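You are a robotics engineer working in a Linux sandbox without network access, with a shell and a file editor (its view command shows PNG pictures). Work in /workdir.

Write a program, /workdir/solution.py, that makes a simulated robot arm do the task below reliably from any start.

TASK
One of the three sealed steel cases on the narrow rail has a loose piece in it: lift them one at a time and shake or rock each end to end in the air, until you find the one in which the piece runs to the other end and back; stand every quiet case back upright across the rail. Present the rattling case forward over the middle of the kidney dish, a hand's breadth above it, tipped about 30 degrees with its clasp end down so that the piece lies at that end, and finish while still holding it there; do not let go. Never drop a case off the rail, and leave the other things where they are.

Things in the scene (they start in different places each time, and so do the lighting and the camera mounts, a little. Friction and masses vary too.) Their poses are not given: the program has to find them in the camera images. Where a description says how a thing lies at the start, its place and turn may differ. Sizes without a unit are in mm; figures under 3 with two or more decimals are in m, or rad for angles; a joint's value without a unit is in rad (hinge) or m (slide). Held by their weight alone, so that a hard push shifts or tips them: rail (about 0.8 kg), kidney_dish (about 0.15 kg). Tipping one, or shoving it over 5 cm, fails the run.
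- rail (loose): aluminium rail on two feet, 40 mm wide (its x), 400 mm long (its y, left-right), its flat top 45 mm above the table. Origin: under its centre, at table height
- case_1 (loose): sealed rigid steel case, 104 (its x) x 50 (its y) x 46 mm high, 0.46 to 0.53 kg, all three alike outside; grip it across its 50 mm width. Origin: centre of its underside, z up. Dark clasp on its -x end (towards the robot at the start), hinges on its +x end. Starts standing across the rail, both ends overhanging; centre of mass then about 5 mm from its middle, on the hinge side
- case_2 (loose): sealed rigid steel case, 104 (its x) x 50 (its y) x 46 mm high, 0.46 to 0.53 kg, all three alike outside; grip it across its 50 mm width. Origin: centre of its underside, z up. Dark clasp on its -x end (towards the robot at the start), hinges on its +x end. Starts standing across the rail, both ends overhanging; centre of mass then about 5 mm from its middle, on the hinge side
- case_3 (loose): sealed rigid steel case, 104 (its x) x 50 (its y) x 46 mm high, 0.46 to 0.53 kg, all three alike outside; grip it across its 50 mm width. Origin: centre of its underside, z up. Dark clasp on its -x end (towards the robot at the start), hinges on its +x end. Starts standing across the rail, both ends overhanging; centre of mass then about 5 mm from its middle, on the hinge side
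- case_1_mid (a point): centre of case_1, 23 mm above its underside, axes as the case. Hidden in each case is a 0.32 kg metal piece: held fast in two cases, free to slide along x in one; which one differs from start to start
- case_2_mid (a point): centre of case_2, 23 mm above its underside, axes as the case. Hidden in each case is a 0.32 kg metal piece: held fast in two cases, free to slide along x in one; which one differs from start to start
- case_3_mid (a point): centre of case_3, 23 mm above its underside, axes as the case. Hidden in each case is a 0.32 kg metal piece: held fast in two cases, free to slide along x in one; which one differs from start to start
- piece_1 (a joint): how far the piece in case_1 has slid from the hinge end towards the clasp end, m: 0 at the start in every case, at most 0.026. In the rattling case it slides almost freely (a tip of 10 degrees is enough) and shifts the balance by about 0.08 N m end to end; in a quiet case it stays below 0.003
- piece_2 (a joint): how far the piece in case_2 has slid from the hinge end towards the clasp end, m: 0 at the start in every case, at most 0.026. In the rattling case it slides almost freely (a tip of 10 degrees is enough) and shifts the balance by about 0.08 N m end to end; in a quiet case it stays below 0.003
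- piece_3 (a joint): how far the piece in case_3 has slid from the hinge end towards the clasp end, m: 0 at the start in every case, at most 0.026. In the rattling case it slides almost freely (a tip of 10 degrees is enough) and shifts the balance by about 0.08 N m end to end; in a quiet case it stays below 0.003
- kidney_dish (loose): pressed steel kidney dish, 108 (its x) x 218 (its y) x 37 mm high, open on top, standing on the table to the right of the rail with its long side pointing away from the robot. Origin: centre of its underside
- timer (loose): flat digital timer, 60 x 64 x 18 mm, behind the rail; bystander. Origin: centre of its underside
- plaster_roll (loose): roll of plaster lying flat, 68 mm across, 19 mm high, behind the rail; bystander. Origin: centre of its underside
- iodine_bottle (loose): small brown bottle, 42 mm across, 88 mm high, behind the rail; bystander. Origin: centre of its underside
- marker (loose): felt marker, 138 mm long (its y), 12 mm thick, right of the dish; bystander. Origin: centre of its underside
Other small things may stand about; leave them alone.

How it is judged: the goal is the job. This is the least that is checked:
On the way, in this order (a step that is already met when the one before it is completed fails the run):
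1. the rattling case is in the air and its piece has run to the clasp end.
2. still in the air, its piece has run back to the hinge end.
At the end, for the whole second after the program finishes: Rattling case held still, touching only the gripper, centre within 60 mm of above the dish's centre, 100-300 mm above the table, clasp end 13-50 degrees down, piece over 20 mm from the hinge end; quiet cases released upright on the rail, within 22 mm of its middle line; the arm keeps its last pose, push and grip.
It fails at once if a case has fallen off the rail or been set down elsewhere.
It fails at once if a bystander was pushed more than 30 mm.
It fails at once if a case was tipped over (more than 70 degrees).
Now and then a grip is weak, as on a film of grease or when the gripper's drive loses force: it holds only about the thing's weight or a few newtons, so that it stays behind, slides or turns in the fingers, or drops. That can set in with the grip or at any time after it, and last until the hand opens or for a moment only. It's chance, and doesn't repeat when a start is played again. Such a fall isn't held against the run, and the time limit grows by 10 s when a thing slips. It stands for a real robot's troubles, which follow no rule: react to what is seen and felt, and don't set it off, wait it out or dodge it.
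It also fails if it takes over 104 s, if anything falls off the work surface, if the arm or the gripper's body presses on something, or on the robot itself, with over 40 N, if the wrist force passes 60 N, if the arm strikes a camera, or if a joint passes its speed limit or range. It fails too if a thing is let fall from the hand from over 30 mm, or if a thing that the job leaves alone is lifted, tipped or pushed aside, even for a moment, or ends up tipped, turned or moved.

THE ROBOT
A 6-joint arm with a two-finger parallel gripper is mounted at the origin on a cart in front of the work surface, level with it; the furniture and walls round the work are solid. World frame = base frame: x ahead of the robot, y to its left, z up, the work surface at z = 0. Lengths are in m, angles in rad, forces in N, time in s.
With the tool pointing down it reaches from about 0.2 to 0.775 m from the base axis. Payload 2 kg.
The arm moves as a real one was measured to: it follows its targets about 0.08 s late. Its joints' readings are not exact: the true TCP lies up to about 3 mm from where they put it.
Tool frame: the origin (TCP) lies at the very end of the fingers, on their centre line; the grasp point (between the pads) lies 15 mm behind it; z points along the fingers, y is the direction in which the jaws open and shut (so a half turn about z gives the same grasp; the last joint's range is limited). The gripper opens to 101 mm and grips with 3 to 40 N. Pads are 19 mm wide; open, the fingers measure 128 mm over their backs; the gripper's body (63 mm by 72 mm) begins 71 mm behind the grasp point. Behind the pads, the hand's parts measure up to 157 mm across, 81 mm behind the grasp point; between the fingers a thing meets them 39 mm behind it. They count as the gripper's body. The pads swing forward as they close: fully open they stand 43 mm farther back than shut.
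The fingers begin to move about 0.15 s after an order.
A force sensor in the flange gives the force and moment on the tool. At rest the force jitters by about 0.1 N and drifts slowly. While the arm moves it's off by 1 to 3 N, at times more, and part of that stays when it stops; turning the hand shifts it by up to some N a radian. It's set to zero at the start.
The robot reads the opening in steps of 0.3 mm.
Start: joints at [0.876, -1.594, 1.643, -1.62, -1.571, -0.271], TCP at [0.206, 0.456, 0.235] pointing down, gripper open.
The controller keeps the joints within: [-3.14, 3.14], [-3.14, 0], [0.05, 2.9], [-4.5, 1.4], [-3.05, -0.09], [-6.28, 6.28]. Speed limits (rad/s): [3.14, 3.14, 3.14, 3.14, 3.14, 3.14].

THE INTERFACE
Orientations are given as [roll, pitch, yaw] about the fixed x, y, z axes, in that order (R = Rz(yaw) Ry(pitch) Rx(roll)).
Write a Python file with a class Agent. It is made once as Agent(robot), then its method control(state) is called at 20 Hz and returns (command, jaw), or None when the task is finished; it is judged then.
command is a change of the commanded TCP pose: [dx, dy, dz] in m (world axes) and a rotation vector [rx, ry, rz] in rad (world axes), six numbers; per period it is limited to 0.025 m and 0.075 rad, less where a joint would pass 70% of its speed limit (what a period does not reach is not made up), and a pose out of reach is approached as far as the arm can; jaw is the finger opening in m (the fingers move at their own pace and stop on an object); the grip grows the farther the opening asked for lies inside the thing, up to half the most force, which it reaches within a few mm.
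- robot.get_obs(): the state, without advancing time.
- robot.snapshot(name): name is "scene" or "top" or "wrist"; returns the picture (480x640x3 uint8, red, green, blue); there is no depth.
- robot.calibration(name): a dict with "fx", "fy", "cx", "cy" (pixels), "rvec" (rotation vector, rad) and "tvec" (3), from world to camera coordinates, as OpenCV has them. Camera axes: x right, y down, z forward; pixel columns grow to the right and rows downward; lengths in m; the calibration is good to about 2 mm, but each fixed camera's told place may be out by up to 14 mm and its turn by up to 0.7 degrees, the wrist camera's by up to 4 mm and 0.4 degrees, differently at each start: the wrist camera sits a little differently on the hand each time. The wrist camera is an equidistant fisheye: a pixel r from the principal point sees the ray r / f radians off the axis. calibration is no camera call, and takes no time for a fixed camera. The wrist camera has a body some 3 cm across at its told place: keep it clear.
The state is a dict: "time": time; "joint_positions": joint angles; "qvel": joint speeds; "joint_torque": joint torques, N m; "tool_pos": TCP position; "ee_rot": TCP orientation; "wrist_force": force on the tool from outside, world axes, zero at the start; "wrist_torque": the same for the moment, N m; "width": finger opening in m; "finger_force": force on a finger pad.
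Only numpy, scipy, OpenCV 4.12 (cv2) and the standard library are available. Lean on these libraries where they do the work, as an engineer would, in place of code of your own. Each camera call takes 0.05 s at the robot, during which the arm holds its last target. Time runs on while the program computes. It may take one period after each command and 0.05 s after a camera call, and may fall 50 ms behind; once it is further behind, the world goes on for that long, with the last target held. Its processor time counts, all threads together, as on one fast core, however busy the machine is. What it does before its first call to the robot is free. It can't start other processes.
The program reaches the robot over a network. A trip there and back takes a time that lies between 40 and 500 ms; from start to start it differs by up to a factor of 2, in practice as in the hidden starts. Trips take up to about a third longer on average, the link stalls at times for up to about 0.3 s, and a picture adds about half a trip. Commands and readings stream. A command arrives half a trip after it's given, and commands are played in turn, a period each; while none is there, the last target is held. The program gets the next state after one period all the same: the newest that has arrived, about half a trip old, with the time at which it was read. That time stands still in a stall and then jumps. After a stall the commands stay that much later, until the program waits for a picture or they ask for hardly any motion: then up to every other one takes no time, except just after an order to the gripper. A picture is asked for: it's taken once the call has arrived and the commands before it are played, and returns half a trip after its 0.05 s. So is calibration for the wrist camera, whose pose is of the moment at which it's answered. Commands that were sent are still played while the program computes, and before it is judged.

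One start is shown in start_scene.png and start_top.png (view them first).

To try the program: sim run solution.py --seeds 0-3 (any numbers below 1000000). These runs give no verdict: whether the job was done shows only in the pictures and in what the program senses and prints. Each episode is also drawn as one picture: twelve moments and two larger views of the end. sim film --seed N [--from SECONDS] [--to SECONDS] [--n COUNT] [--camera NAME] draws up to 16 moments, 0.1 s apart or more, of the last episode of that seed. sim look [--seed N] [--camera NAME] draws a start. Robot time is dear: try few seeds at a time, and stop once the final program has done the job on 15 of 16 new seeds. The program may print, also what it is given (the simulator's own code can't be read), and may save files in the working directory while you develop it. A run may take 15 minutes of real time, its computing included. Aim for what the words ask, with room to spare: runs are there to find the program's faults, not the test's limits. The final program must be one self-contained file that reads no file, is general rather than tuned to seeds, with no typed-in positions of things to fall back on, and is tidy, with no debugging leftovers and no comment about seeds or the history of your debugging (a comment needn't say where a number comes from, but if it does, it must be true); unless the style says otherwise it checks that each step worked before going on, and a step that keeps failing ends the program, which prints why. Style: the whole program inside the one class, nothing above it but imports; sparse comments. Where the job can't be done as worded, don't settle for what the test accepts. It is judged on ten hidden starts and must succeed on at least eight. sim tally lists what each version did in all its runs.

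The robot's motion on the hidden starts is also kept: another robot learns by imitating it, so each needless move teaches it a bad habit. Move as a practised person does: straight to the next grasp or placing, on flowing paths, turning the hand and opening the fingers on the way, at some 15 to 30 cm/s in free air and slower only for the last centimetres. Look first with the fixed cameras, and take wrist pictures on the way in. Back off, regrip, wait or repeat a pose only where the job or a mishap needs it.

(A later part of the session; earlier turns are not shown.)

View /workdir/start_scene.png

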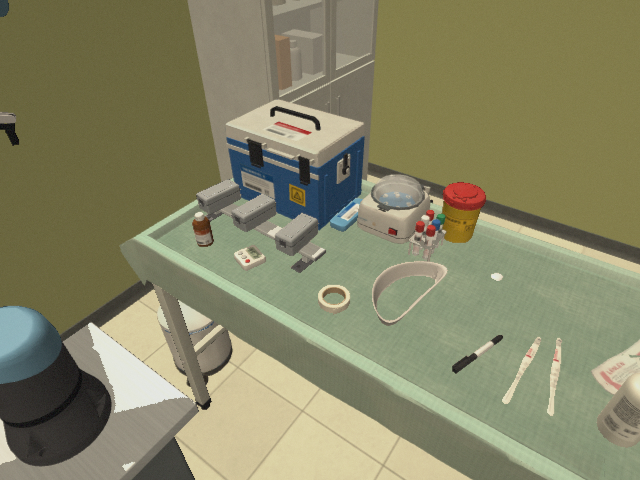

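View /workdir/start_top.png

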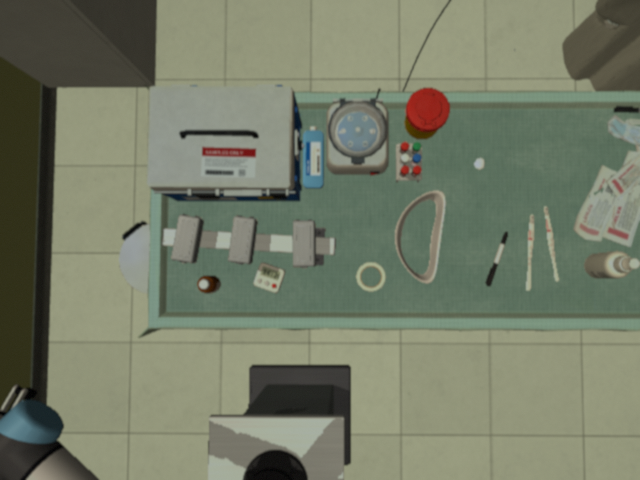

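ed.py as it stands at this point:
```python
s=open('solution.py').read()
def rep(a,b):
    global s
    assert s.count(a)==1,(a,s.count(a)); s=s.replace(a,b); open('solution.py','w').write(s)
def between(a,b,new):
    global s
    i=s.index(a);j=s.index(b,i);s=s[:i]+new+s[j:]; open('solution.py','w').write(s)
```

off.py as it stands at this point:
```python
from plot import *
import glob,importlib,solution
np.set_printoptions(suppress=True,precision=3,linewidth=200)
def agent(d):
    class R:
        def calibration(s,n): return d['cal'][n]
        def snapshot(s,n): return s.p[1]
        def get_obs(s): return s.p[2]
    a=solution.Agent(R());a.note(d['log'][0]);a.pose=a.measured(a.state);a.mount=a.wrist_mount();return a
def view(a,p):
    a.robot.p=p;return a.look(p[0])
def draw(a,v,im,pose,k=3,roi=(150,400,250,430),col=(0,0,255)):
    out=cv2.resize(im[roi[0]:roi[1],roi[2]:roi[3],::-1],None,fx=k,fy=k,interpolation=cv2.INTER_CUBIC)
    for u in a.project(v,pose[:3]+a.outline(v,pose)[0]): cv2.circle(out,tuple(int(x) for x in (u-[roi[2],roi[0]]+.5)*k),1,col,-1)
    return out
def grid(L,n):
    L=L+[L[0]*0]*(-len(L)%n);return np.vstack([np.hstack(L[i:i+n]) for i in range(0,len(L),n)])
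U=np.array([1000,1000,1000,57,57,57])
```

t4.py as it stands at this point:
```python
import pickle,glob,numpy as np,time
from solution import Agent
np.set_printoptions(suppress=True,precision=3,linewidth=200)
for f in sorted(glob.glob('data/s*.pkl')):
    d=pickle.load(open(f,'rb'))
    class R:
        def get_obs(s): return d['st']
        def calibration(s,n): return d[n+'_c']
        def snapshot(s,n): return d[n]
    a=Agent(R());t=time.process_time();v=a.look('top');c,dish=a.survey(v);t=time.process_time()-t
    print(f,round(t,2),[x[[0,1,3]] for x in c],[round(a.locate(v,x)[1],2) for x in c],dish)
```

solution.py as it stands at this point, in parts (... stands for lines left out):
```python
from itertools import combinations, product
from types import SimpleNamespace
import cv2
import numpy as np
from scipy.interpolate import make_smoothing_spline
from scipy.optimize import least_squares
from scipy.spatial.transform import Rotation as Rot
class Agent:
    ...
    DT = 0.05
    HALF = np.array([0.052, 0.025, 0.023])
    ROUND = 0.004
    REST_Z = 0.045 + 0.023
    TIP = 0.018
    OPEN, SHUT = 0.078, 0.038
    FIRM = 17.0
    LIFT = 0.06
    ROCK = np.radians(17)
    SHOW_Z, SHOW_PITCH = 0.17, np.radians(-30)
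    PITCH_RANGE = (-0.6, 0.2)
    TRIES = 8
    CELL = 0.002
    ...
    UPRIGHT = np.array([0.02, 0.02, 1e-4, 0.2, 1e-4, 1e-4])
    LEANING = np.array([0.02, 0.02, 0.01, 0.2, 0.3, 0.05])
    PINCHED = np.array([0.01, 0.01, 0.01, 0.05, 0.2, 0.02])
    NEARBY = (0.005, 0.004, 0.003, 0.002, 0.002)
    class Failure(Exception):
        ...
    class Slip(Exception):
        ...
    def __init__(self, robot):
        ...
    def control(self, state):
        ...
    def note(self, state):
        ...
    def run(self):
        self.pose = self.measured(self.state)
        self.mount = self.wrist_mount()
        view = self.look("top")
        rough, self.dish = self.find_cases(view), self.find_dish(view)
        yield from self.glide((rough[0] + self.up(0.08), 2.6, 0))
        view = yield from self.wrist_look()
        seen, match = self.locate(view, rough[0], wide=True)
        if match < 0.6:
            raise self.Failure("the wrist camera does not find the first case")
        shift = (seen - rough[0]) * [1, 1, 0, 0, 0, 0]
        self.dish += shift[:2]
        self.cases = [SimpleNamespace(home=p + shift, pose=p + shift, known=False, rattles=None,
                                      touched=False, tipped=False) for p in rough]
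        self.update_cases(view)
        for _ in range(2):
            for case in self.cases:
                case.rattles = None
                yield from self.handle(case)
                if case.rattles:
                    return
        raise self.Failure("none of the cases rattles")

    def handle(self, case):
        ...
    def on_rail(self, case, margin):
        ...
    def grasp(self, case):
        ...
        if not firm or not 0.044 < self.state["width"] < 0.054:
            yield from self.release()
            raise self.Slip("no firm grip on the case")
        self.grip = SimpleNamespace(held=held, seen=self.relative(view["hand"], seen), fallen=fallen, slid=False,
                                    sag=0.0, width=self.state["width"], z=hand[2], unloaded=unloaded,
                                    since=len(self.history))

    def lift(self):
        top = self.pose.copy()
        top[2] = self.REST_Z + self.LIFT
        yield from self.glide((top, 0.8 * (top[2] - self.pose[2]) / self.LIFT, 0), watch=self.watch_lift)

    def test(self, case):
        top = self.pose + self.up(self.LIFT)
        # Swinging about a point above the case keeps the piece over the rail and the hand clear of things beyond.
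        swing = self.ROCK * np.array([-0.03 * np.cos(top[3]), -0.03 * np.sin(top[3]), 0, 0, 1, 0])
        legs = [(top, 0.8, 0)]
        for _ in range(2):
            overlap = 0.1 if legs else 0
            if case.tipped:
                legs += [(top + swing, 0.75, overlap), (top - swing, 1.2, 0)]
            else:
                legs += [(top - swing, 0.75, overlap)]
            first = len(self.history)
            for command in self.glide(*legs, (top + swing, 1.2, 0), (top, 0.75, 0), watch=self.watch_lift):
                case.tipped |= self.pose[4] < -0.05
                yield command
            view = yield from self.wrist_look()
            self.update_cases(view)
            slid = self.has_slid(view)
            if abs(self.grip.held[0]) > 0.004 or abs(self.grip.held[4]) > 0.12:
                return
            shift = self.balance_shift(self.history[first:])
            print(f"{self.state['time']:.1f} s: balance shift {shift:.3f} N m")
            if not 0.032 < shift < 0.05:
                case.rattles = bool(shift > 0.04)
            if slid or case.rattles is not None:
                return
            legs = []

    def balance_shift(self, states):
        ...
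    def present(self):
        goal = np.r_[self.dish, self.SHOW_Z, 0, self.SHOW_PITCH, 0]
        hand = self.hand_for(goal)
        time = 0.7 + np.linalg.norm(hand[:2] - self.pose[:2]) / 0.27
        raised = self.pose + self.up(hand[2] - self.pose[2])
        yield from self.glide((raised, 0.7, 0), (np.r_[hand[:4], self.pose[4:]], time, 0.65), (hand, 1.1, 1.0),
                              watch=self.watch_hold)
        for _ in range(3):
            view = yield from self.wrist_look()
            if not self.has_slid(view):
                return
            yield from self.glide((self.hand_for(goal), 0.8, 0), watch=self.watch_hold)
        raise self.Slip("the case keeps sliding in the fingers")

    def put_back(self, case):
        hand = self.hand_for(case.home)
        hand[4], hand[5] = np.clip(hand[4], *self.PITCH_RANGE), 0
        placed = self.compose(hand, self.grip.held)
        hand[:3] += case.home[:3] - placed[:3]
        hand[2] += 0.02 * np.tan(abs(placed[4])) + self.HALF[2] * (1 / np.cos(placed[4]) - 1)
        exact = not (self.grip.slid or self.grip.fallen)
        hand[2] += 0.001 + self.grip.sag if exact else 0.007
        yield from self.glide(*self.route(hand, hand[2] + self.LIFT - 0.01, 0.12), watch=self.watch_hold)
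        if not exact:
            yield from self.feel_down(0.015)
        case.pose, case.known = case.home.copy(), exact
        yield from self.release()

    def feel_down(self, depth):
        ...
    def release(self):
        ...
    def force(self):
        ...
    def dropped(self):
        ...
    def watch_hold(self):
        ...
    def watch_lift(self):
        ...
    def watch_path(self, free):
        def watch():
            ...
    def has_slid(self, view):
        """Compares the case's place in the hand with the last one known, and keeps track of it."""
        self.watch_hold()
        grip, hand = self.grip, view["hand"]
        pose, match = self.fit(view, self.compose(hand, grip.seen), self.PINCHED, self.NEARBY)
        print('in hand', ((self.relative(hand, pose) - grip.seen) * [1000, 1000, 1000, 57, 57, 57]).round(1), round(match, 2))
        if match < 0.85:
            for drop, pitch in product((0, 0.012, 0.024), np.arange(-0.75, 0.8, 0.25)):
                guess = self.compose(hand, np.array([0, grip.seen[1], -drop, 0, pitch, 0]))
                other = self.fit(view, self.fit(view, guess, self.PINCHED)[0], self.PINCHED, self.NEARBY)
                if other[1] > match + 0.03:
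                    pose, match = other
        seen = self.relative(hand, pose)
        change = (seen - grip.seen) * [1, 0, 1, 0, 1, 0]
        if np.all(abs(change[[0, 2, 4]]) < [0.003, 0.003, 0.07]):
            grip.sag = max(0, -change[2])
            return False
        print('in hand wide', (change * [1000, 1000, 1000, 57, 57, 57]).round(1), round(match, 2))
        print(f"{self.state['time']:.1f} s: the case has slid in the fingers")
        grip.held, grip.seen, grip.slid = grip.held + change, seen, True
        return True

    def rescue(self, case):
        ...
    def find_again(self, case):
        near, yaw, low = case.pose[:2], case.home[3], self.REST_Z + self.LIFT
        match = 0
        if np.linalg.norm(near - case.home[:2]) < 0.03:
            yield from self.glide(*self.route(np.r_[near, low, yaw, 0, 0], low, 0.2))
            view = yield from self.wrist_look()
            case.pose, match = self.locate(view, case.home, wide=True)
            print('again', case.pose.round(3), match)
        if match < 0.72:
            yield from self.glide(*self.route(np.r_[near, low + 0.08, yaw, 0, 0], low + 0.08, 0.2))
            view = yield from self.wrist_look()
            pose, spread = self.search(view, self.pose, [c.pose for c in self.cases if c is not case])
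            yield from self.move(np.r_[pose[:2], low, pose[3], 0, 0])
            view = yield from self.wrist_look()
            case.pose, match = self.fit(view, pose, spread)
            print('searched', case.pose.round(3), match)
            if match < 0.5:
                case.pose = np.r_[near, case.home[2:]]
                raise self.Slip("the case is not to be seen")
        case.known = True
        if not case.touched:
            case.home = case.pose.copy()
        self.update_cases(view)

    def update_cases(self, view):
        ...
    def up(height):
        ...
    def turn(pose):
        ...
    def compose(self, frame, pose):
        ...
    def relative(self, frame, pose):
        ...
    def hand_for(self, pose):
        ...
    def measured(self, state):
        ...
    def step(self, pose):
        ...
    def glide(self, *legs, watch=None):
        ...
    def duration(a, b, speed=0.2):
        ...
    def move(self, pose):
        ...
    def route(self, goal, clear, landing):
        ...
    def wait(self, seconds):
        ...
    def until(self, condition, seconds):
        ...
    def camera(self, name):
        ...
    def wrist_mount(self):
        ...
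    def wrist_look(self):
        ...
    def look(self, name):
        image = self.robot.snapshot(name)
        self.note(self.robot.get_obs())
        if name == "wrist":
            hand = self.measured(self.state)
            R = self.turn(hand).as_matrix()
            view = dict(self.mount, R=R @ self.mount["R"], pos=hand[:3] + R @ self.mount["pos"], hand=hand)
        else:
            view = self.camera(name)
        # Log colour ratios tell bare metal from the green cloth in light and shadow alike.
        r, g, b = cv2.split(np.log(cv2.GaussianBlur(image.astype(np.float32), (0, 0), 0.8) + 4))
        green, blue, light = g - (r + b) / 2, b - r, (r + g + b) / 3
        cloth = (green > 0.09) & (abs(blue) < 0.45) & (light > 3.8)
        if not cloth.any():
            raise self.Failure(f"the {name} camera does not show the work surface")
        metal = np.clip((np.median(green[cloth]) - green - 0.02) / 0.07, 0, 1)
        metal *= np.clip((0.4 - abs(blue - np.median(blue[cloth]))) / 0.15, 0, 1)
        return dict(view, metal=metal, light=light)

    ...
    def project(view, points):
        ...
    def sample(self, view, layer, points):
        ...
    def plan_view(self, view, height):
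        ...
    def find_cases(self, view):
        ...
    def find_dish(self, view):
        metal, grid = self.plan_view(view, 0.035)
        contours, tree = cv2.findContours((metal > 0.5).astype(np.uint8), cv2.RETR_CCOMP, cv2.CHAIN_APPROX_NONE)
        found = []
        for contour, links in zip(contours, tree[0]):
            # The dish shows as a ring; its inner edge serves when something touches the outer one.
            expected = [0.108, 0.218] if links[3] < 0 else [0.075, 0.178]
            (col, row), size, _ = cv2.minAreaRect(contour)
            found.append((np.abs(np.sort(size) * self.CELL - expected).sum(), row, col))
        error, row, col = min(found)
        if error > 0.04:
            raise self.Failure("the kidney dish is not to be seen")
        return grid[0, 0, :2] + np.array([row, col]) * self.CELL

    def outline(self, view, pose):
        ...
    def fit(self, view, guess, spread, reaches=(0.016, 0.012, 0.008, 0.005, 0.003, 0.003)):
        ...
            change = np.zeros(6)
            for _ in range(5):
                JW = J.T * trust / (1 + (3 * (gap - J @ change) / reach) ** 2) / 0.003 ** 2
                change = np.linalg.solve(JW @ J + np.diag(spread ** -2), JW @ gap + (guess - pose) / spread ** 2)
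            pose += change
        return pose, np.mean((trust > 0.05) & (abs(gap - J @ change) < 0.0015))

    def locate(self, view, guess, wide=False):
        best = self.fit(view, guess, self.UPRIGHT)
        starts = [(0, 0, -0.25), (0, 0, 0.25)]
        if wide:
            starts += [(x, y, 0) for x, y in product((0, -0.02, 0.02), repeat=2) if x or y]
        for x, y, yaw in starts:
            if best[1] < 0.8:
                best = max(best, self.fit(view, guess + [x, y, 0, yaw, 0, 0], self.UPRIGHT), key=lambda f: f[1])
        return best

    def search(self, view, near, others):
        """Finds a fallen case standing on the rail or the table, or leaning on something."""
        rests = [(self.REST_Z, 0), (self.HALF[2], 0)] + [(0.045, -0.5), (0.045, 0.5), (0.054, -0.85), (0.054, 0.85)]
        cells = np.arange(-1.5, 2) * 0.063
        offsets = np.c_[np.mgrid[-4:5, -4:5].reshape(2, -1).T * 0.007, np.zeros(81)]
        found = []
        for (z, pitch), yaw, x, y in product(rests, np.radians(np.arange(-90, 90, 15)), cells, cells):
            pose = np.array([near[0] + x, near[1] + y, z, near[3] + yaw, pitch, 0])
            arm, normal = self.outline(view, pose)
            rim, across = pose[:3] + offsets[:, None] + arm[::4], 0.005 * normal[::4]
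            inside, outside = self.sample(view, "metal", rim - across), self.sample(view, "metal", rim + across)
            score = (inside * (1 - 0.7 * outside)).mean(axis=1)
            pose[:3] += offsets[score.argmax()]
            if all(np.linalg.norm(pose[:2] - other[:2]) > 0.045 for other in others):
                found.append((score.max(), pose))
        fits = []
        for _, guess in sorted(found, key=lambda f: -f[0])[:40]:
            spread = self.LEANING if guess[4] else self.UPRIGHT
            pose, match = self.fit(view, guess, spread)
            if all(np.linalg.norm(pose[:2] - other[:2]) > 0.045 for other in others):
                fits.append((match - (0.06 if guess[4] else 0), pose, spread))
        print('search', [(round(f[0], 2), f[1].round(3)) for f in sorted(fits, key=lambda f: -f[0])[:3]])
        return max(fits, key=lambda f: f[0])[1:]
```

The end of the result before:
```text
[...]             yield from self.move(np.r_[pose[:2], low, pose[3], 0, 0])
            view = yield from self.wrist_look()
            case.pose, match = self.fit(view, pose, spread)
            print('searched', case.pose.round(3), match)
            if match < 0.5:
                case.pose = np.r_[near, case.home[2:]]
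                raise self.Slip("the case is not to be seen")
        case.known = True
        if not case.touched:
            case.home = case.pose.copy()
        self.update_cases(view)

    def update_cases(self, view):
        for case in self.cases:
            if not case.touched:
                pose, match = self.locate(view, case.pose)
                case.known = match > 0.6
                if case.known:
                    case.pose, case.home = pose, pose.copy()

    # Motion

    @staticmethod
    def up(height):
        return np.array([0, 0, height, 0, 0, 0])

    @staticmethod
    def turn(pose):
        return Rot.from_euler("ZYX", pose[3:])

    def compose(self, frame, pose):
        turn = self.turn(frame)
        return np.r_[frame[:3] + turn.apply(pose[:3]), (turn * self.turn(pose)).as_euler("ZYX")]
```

```bash
cd /workdir; python3 - <<'E'
import re
s=open('solution.py').read()
s=re.sub(r"^ *print\('.*\n","",s,flags=re.M);open('solution.py','w').write(s)
from ed import *
rep('''        yield from self.glide((rough[0] + self.up(0.08), 2.6, 0))
''','''        yield from self.glide((rough[0] + self.up(0.08), max(2.4, 1.2 * abs(rough[0][3] - self.pose[3])), 0))
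''')
between("    def lift(","    def test(",'''    def lift(self):
        top = self.pose.copy()
        top[2] = self.REST_Z + self.LIFT + (0.035 if self.grip.fallen else 0)
        yield from self.glide((top, self.duration(self.pose, top, 0.12), 0), watch=self.watch_lift)

''')
rep('''            self.update_cases(view)
            slid''','''            self.update_cases(view, case)
            slid''')
between("        time = 0.7 + np.linalg","        for _ in range(3):",'''        carry = max(0.7 + np.linalg.norm(hand[:2] - self.pose[:2]) / 0.27, 1.4 * abs(hand[3] - self.pose[3]))
        tip = max(1.1, 1.4 * abs(hand[4] - self.pose[4]))
        raised, over = self.pose + self.up(hand[2] - self.pose[2]), np.r_[hand[:4], self.pose[4:]]
        yield from self.glide((raised, 0.7, 0), (over, carry, 0.65), (hand, tip, min(1.0, carry)),
                              watch=self.watch_hold)
''')
rep('''        yield from self.glide(*self.route(hand, hand[2] + self.LIFT - 0.01, 0.12), watch=self.watch_hold)
''','''        clear = hand[2] + (0.07 if np.linalg.norm(hand[:2] - self.pose[:2]) > 0.03 else 0.01)
        yield from self.glide(*self.route(hand, clear, 0.12), watch=self.watch_hold)
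''')
rep("if np.all(abs(change[[0, 2, 4]]) < [0.003, 0.003, 0.07]):","if abs(change[0]) < 0.004 and -0.003 < change[2] < 0.006 and abs(change[4]) < 0.09:")
rep('''            pose, spread = self.search(''','''            self.update_cases(view, case)
            pose, spread = self.search(''')
between("        self.update_cases(view)\n\n    def update_cases(","    # Motion",'''        self.update_cases(view, case)

    def update_cases(self, view, current=None):
        """Refines the places of the cases still to be lifted and checks that none of the others has gone."""
        for case in self.cases:
            if case is current:
                continue
            if case.known and self.vacant(view, case.pose):
                raise self.Failure("a case is no longer in its place on the rail")
            if not case.touched:
                pose, match = self.locate(view, case.pose)
                if match > 0.6:
                    case.pose, case.home, case.known = pose, pose.copy(), True

''')
rep('''    def locate(''','''    def vacant(self, view, pose):
        """Whether bare cloth shows where either overhanging end of a case should be."""
        for end in (-0.042, 0.042):
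            points = pose[:3] + self.turn(pose).apply([[end, y, 0] for y in np.linspace(-0.015, 0.015, 7)])[None]
            if np.all(self.sample(view, "cloth", points) > 0.5):
                return True
        return False

    def locate(''')
rep("return dict(view, metal=metal, light=light)","return dict(view, metal=metal, light=light, cloth=cloth * (1 - metal))")
rep("        contours, tree = cv2","        contours, tree = cv2")
rep("        return max(fits, key","        if not fits:\n            raise self.Failure(\"the fallen case is not to be seen\")\n        return max(fits, key")
E
cat > probe.py <<'E'
import pickle, os
class Agent:
    def __init__(s, robot): s.r=robot
    def control(s, st):
        pickle.dump({'st':st,'top':s.r.snapshot('top'),'top_c':s.r.calibration('top')},open('data/t_%d.pkl'%os.getpid(),'wb'));print(os.getpid())
E
sim run probe.py --seeds 100-139 | grep -v -e peaks -e printed -e drawn | paste - - | awk '{print $2,$NF}' | tr '\n' ' '
cat > t4.py <<'E'
import pickle,glob,numpy as np,time,cv2
from off import *
L=[];X=[]
for f in sorted(glob.glob('data/t_*.pkl')):
    d=pickle.load(open(f,'rb'))
    class R:
        def get_obs(s): return d['st']
        def calibration(s,n): return d[n+'_c']
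        def snapshot(s,n): return d[n]
    a=solution.Agent(R());v=a.look('top');c=a.find_cases(v);dish=a.find_dish(v)
    im=d['top'][...,::-1].copy()
    for p in c:
        for u in a.project(v,p[:3]+a.outline(v,p)[0][::2]): im[int(u[1]+.5),int(u[0]+.5)]=(0,0,255)
    cv2.circle(im,tuple(int(x) for x in a.project(v,np.r_[dish,.035])),3,(0,0,255),-1)
    im=im[180:335,135:515].copy();cv2.putText(im,f[-8:-4],(0,12),0,.4,(0,255,255));L.append(im);X.append([max(p[0] for p in c),max(abs(p[3]) for p in c),min(-np.diff([p[1] for p in c])),*dish])
X=np.array(X);print('\n',X.min(0),X.max(0),np.sort(X[:,0])[-6:],X[:,0].argsort()[-3:])
cv2.imwrite('a.png',grid(L,5))
E
python3 t4.py
```

View /workdir/a.png

```text
100: 2111 101: 2112 102: 2114 103: 2116 104: 2144 105: 2147 106: 2149 107: 2153 108: 2176 109: 2179 110: 2182 111: 2185 112: 2208 113: 2211 114: 2214 115: 2217 116: 2240 117: 2243 118: 2246 119: 2249 120: 2272 121: 2275 122: 2278 123: 2281 124: 2304 125: 2307 126: 2310 127: 2313 128: 2336 129: 2339 130: 2342 131: 2345 132: 2368 133: 2371 134: 2374 135: 2377 136: 2400 137: 2403 138: 2406 139: 2409 run run 
Traceback (most recent call last):
  File "/workdir/t4.py", line 10, in <module>
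    a=solution.Agent(R());v=a.look('top');c=a.find_cases(v);dish=a.find_dish(v)
                                                                 ~~~~~~~~~~~^^^
  File "/workdir/solution.py", line 505, in find_dish
    raise self.Failure("the kidney dish is not to be seen")
solution.Agent.Failure: the kidney dish is not to be seen
```

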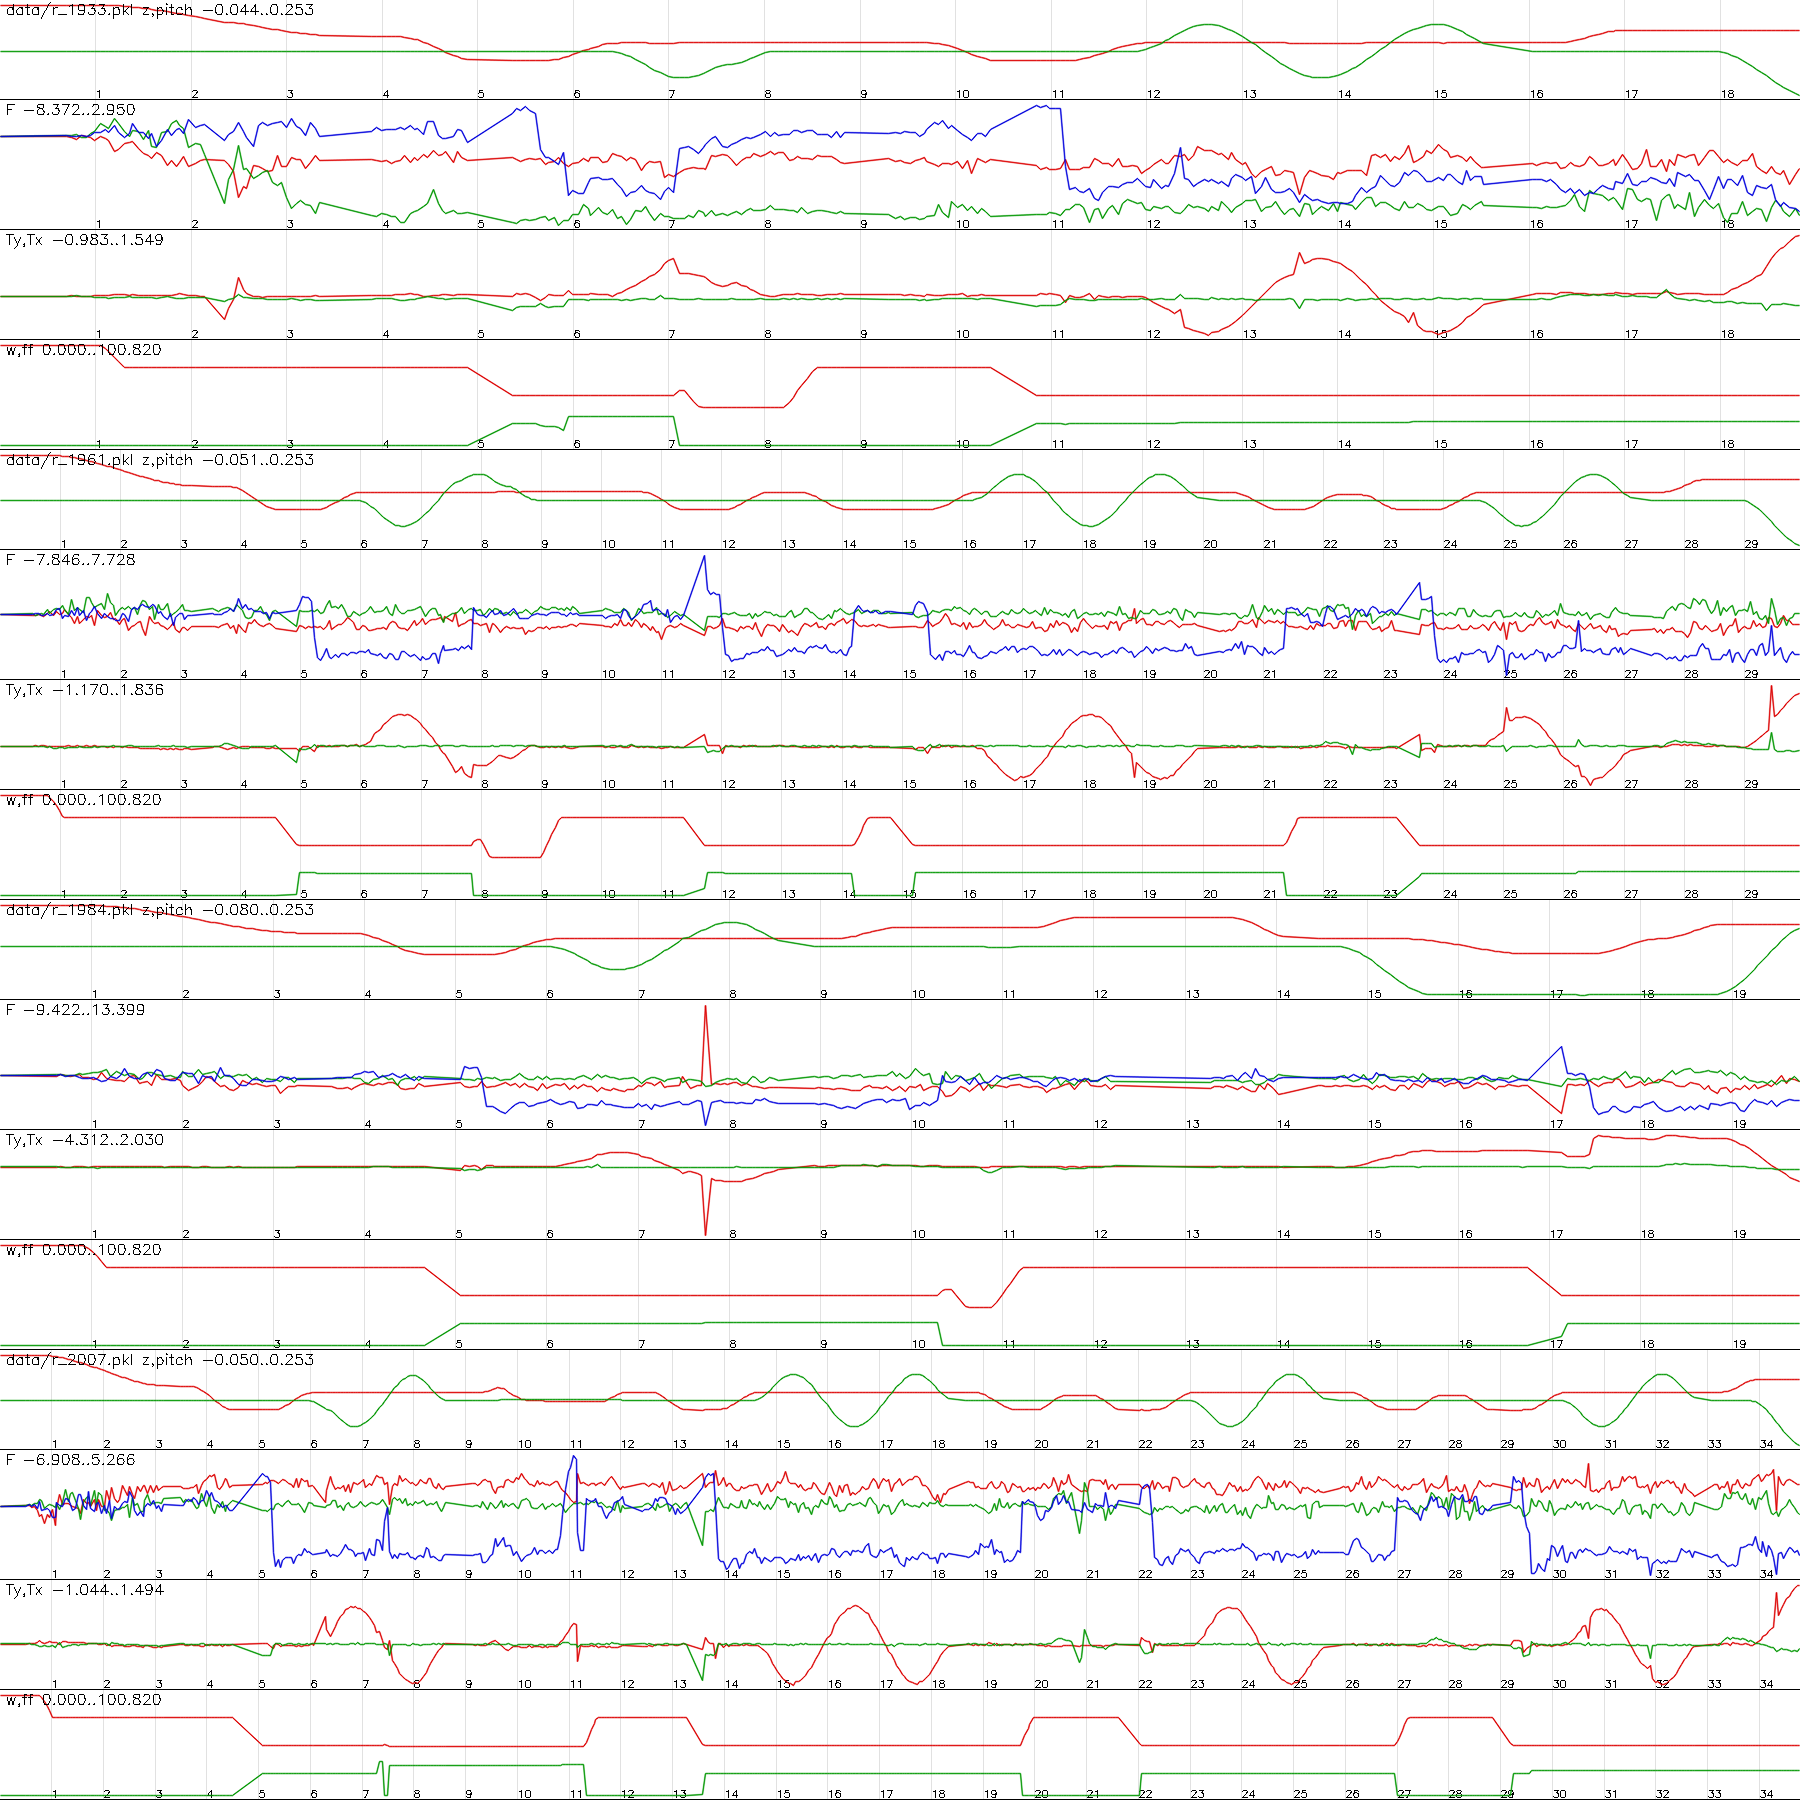

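```bash
cd /workdir; python3 - <<'E'
s=open('t4.py').read()
s=s.replace(";dish=a.find_dish(v)","""
    try: dish=a.find_dish(v)
    except Exception as e:
        print(f,e);dish=np.array([.5,-.3]);B.append(np.hstack([d['top'][...,::-1],cv2.cvtColor((v['metal']*255).astype('u1'),8)]))""").replace("L=[];","L=[];B=[];")+"if B: cv2.imwrite('b.png',np.vstack(B))\n"
open('t4.py','w').write(s)
E
python3 t4.py
```

View /workdir/a.png

View /workdir/b.png

```text
data/t_2111.pkl the kidney dish is not to be seen
data/t_2307.pkl the kidney dish is not to be seen
data/t_2310.pkl the kidney dish is not to be seen

 [ 0.47   0.053  0.102  0.5   -0.467] [ 0.575  0.364  0.132  0.611 -0.25 ] [0.524 0.526 0.531 0.533 0.536 0.575] [11  7 39]
```

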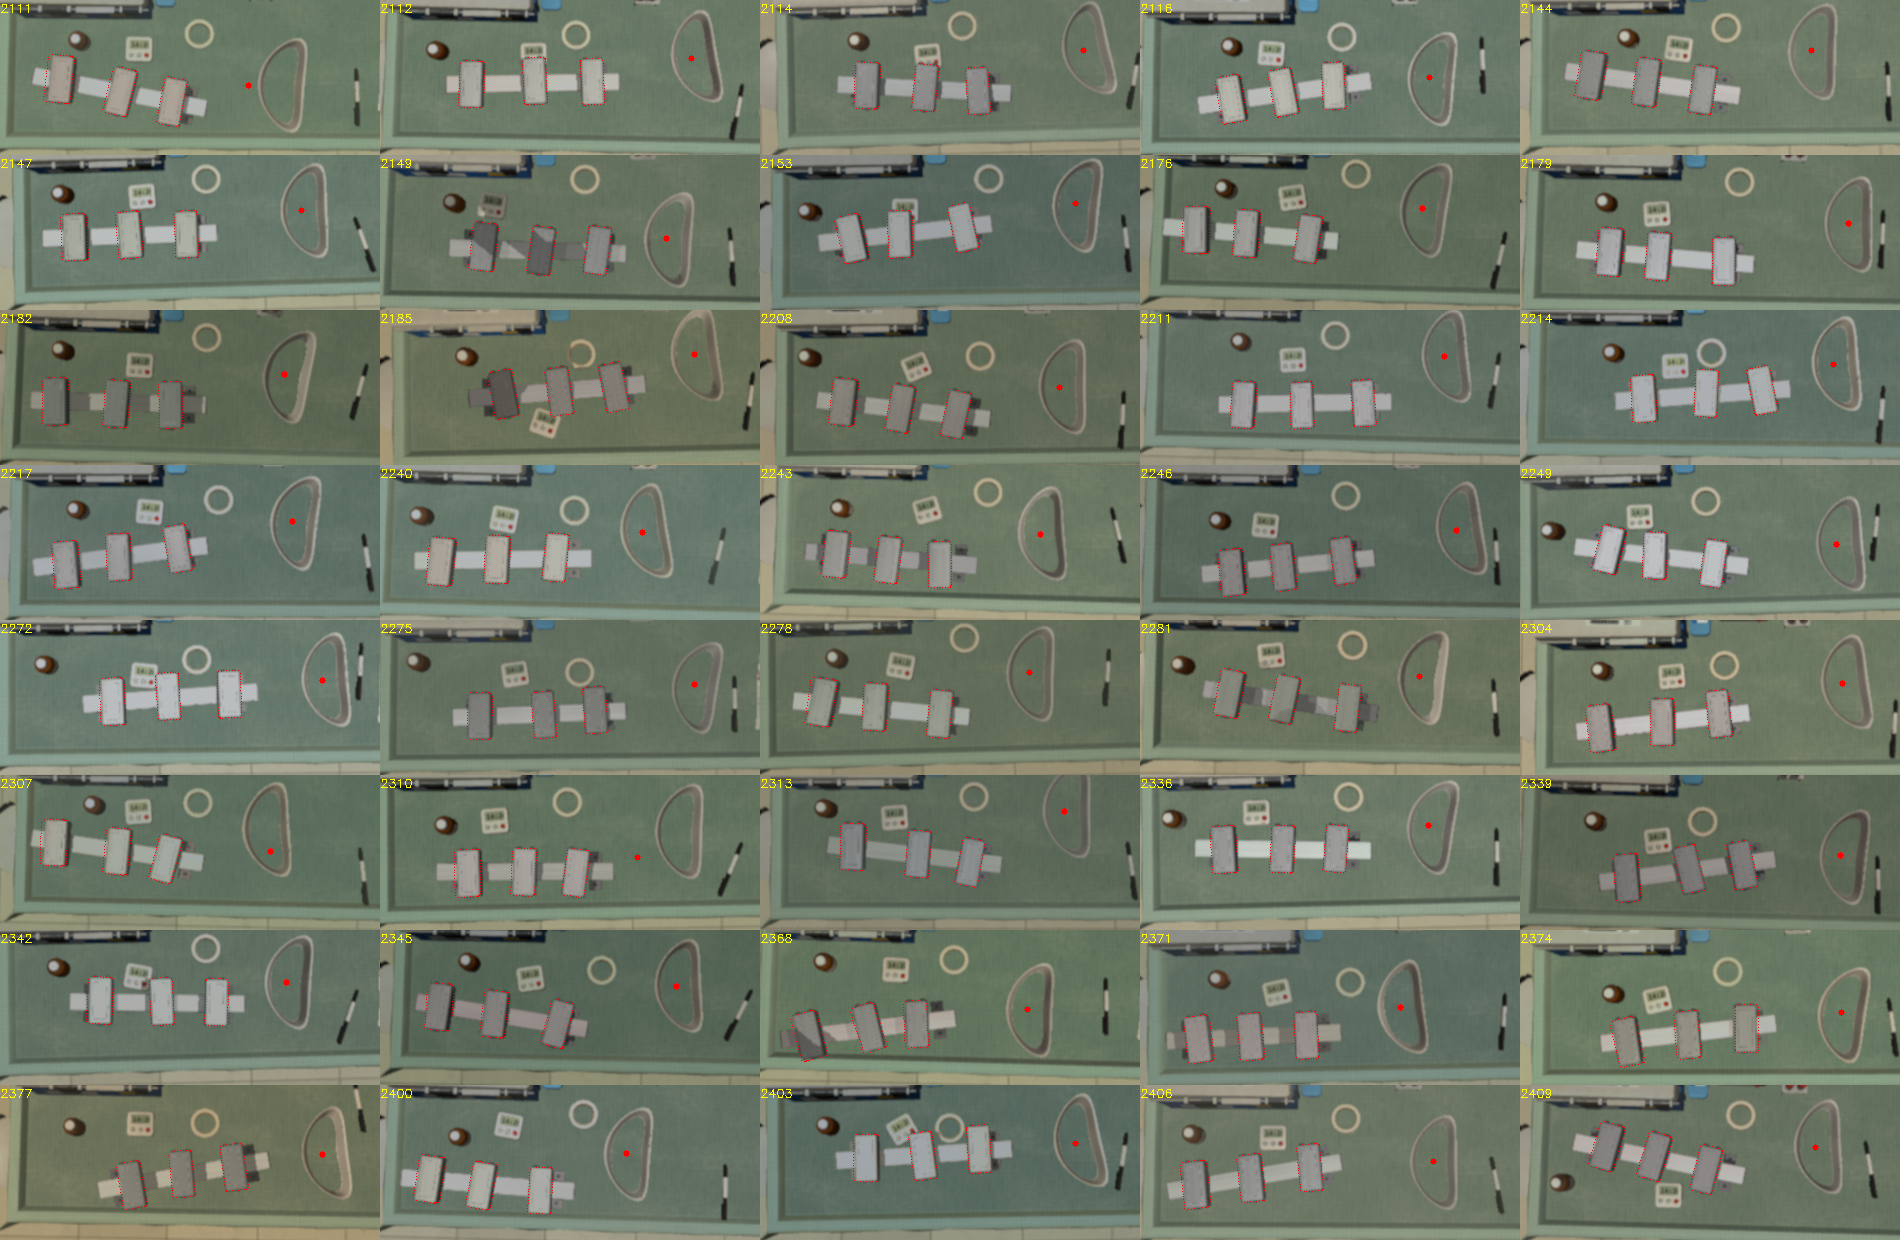

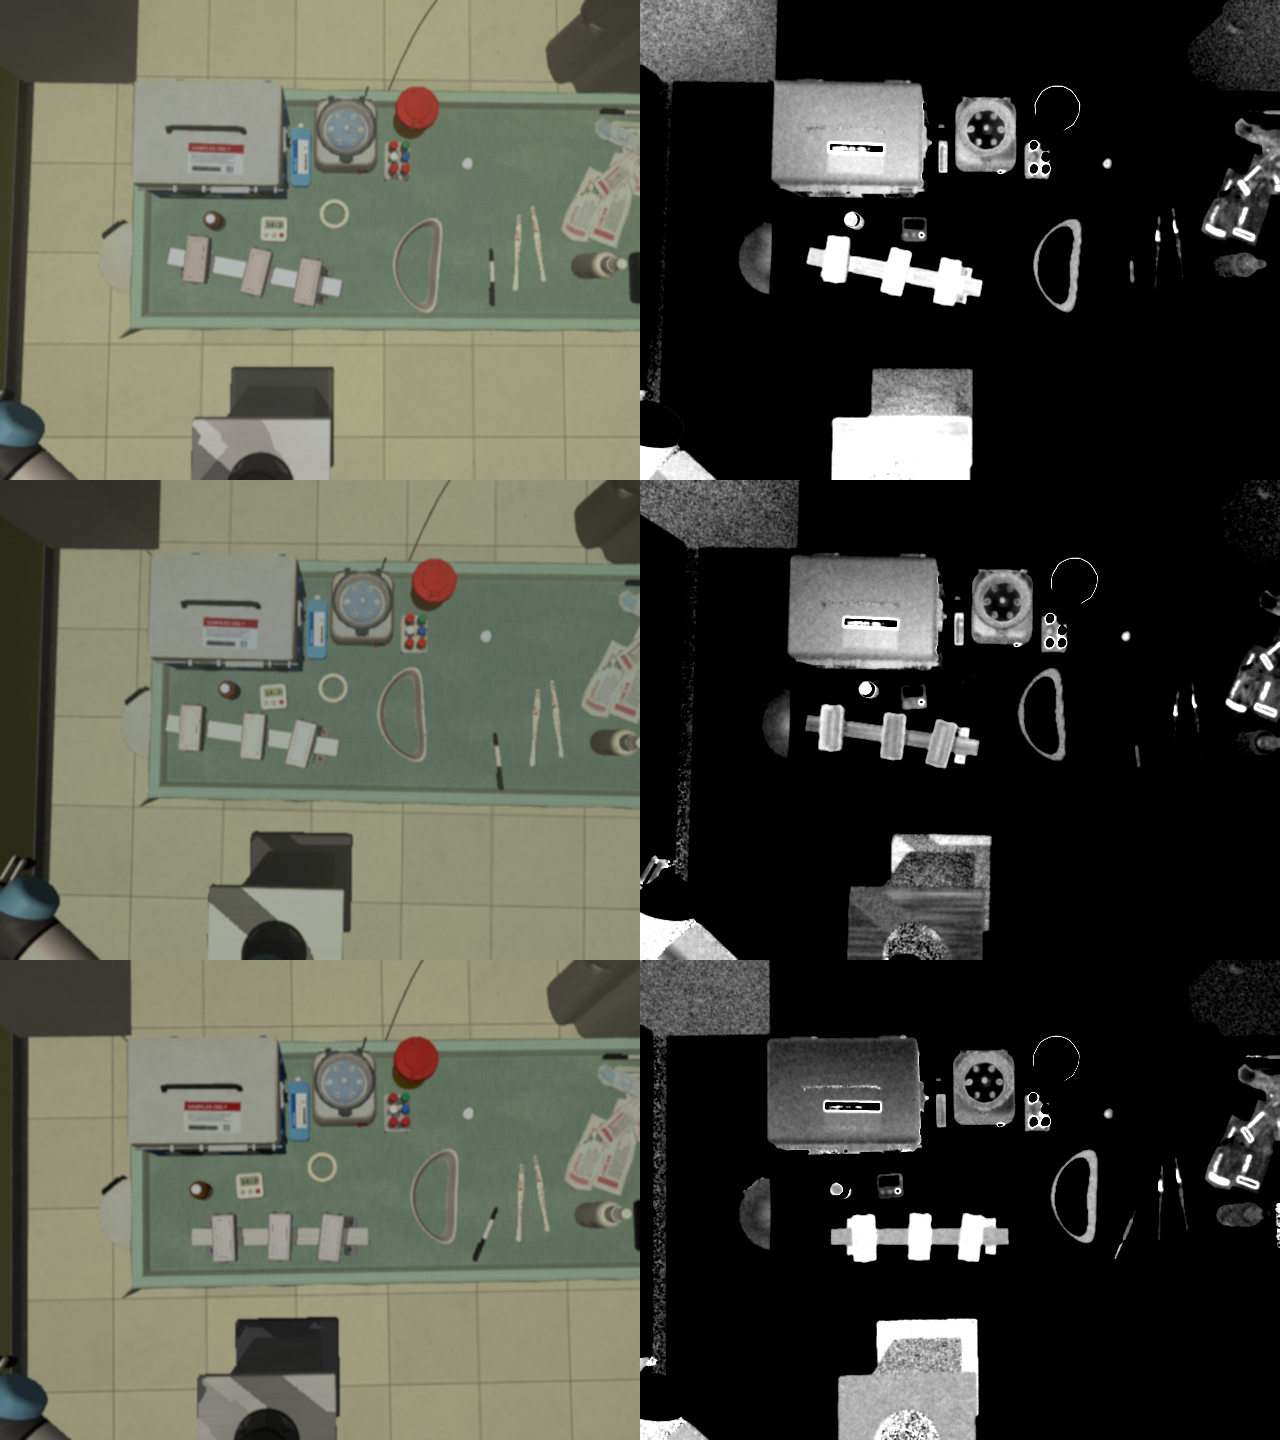

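```bash
cd /workdir; python3 - <<'E'
from ed import *
between("        cloth = (green > 0.09)","        metal = np.clip(",'''        cloth = (abs(blue) < 0.45) & (light > 3.8)
        if cloth.mean() < 0.1:
            raise self.Failure(f"the {name} camera does not show the work surface")
        cloth &= green > np.percentile(green[cloth][::7], 90) - 0.04
''')
E
cat >> t4.py <<'E'
M=[]
for f in sorted(glob.glob('data/t_*.pkl')):
    d=pickle.load(open(f,'rb'))
    a=solution.Agent(R());M.append((a.look('top')['metal'][180:335,135:515]*255).astype('u1'))
cv2.imwrite('b.png',grid(M,5))
E
python3 t4.py; rm data/r_*; cat solution.py devtail.py > dev.py; sim run dev.py --seeds 139,100,125,111,132,137 | grep -v drawn
```

View /workdir/b.png

```text

 [ 0.47   0.048  0.102  0.504 -0.467] [ 0.575  0.279  0.132  0.611 -0.25 ] [0.524 0.526 0.531 0.533 0.536 0.575] [11  7 39]
seed 139: ran (20.07 s, 0.12 s of it while the program computed)
  peaks (forces smoothed over 0.04 s; joint_speed as a share of its limit): {'wrist_N': 7.62, 'joint_speed': 0.57}
  printed:
    data/r_2514.pkl
    8.8 s: balance shift -0.003 N m
    16.0 s: balance shift 0.114 N m
seed 100: ran (20.03 s, 0.14 s of it while the program computed)
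  peaks (forces smoothed over 0.04 s; joint_speed as a share of its limit): {'wrist_N': 7.64, 'joint_speed': 0.59}
  printed:
    data/r_2515.pkl
    8.7 s: balance shift 0.005 N m
    16.0 s: balance shift 0.072 N m
seed 125: ran (13.32 s, 0.12 s of it while the program computed)
  peaks (forces smoothed over 0.04 s; joint_speed as a share of its limit): {'wrist_N': 7.58, 'joint_speed': 0.57}
  printed:
    data/r_2517.pkl
    8.8 s: balance shift 0.087 N m
seed 111: ran (13.02 s, 0.13 s of it while the program computed)
  peaks (forces smoothed over 0.04 s; joint_speed as a share of its limit): {'wrist_N': 7.7, 'joint_speed': 0.64}
  printed:
    data/r_2519.pkl
    8.7 s: balance shift 0.107 N m
seed 132: ran (20.08 s, 0.12 s of it while the program computed)
  peaks (forces smoothed over 0.04 s; joint_speed as a share of its limit): {'wrist_N': 7.52, 'joint_speed': 0.57}
  printed:
    data/r_2546.pkl
    8.9 s: balance shift 0.014 N m
    16.1 s: balance shift 0.095 N m
seed 137: ran (13.42 s, 0.13 s of it while the program computed)
  peaks (forces smoothed over 0.04 s; joint_speed as a share of its limit): {'wrist_N': 7.43, 'joint_speed': 0.63}
  printed:
    data/r_2549.pkl
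    8.9 s: balance shift 0.112 N m
6 run
```

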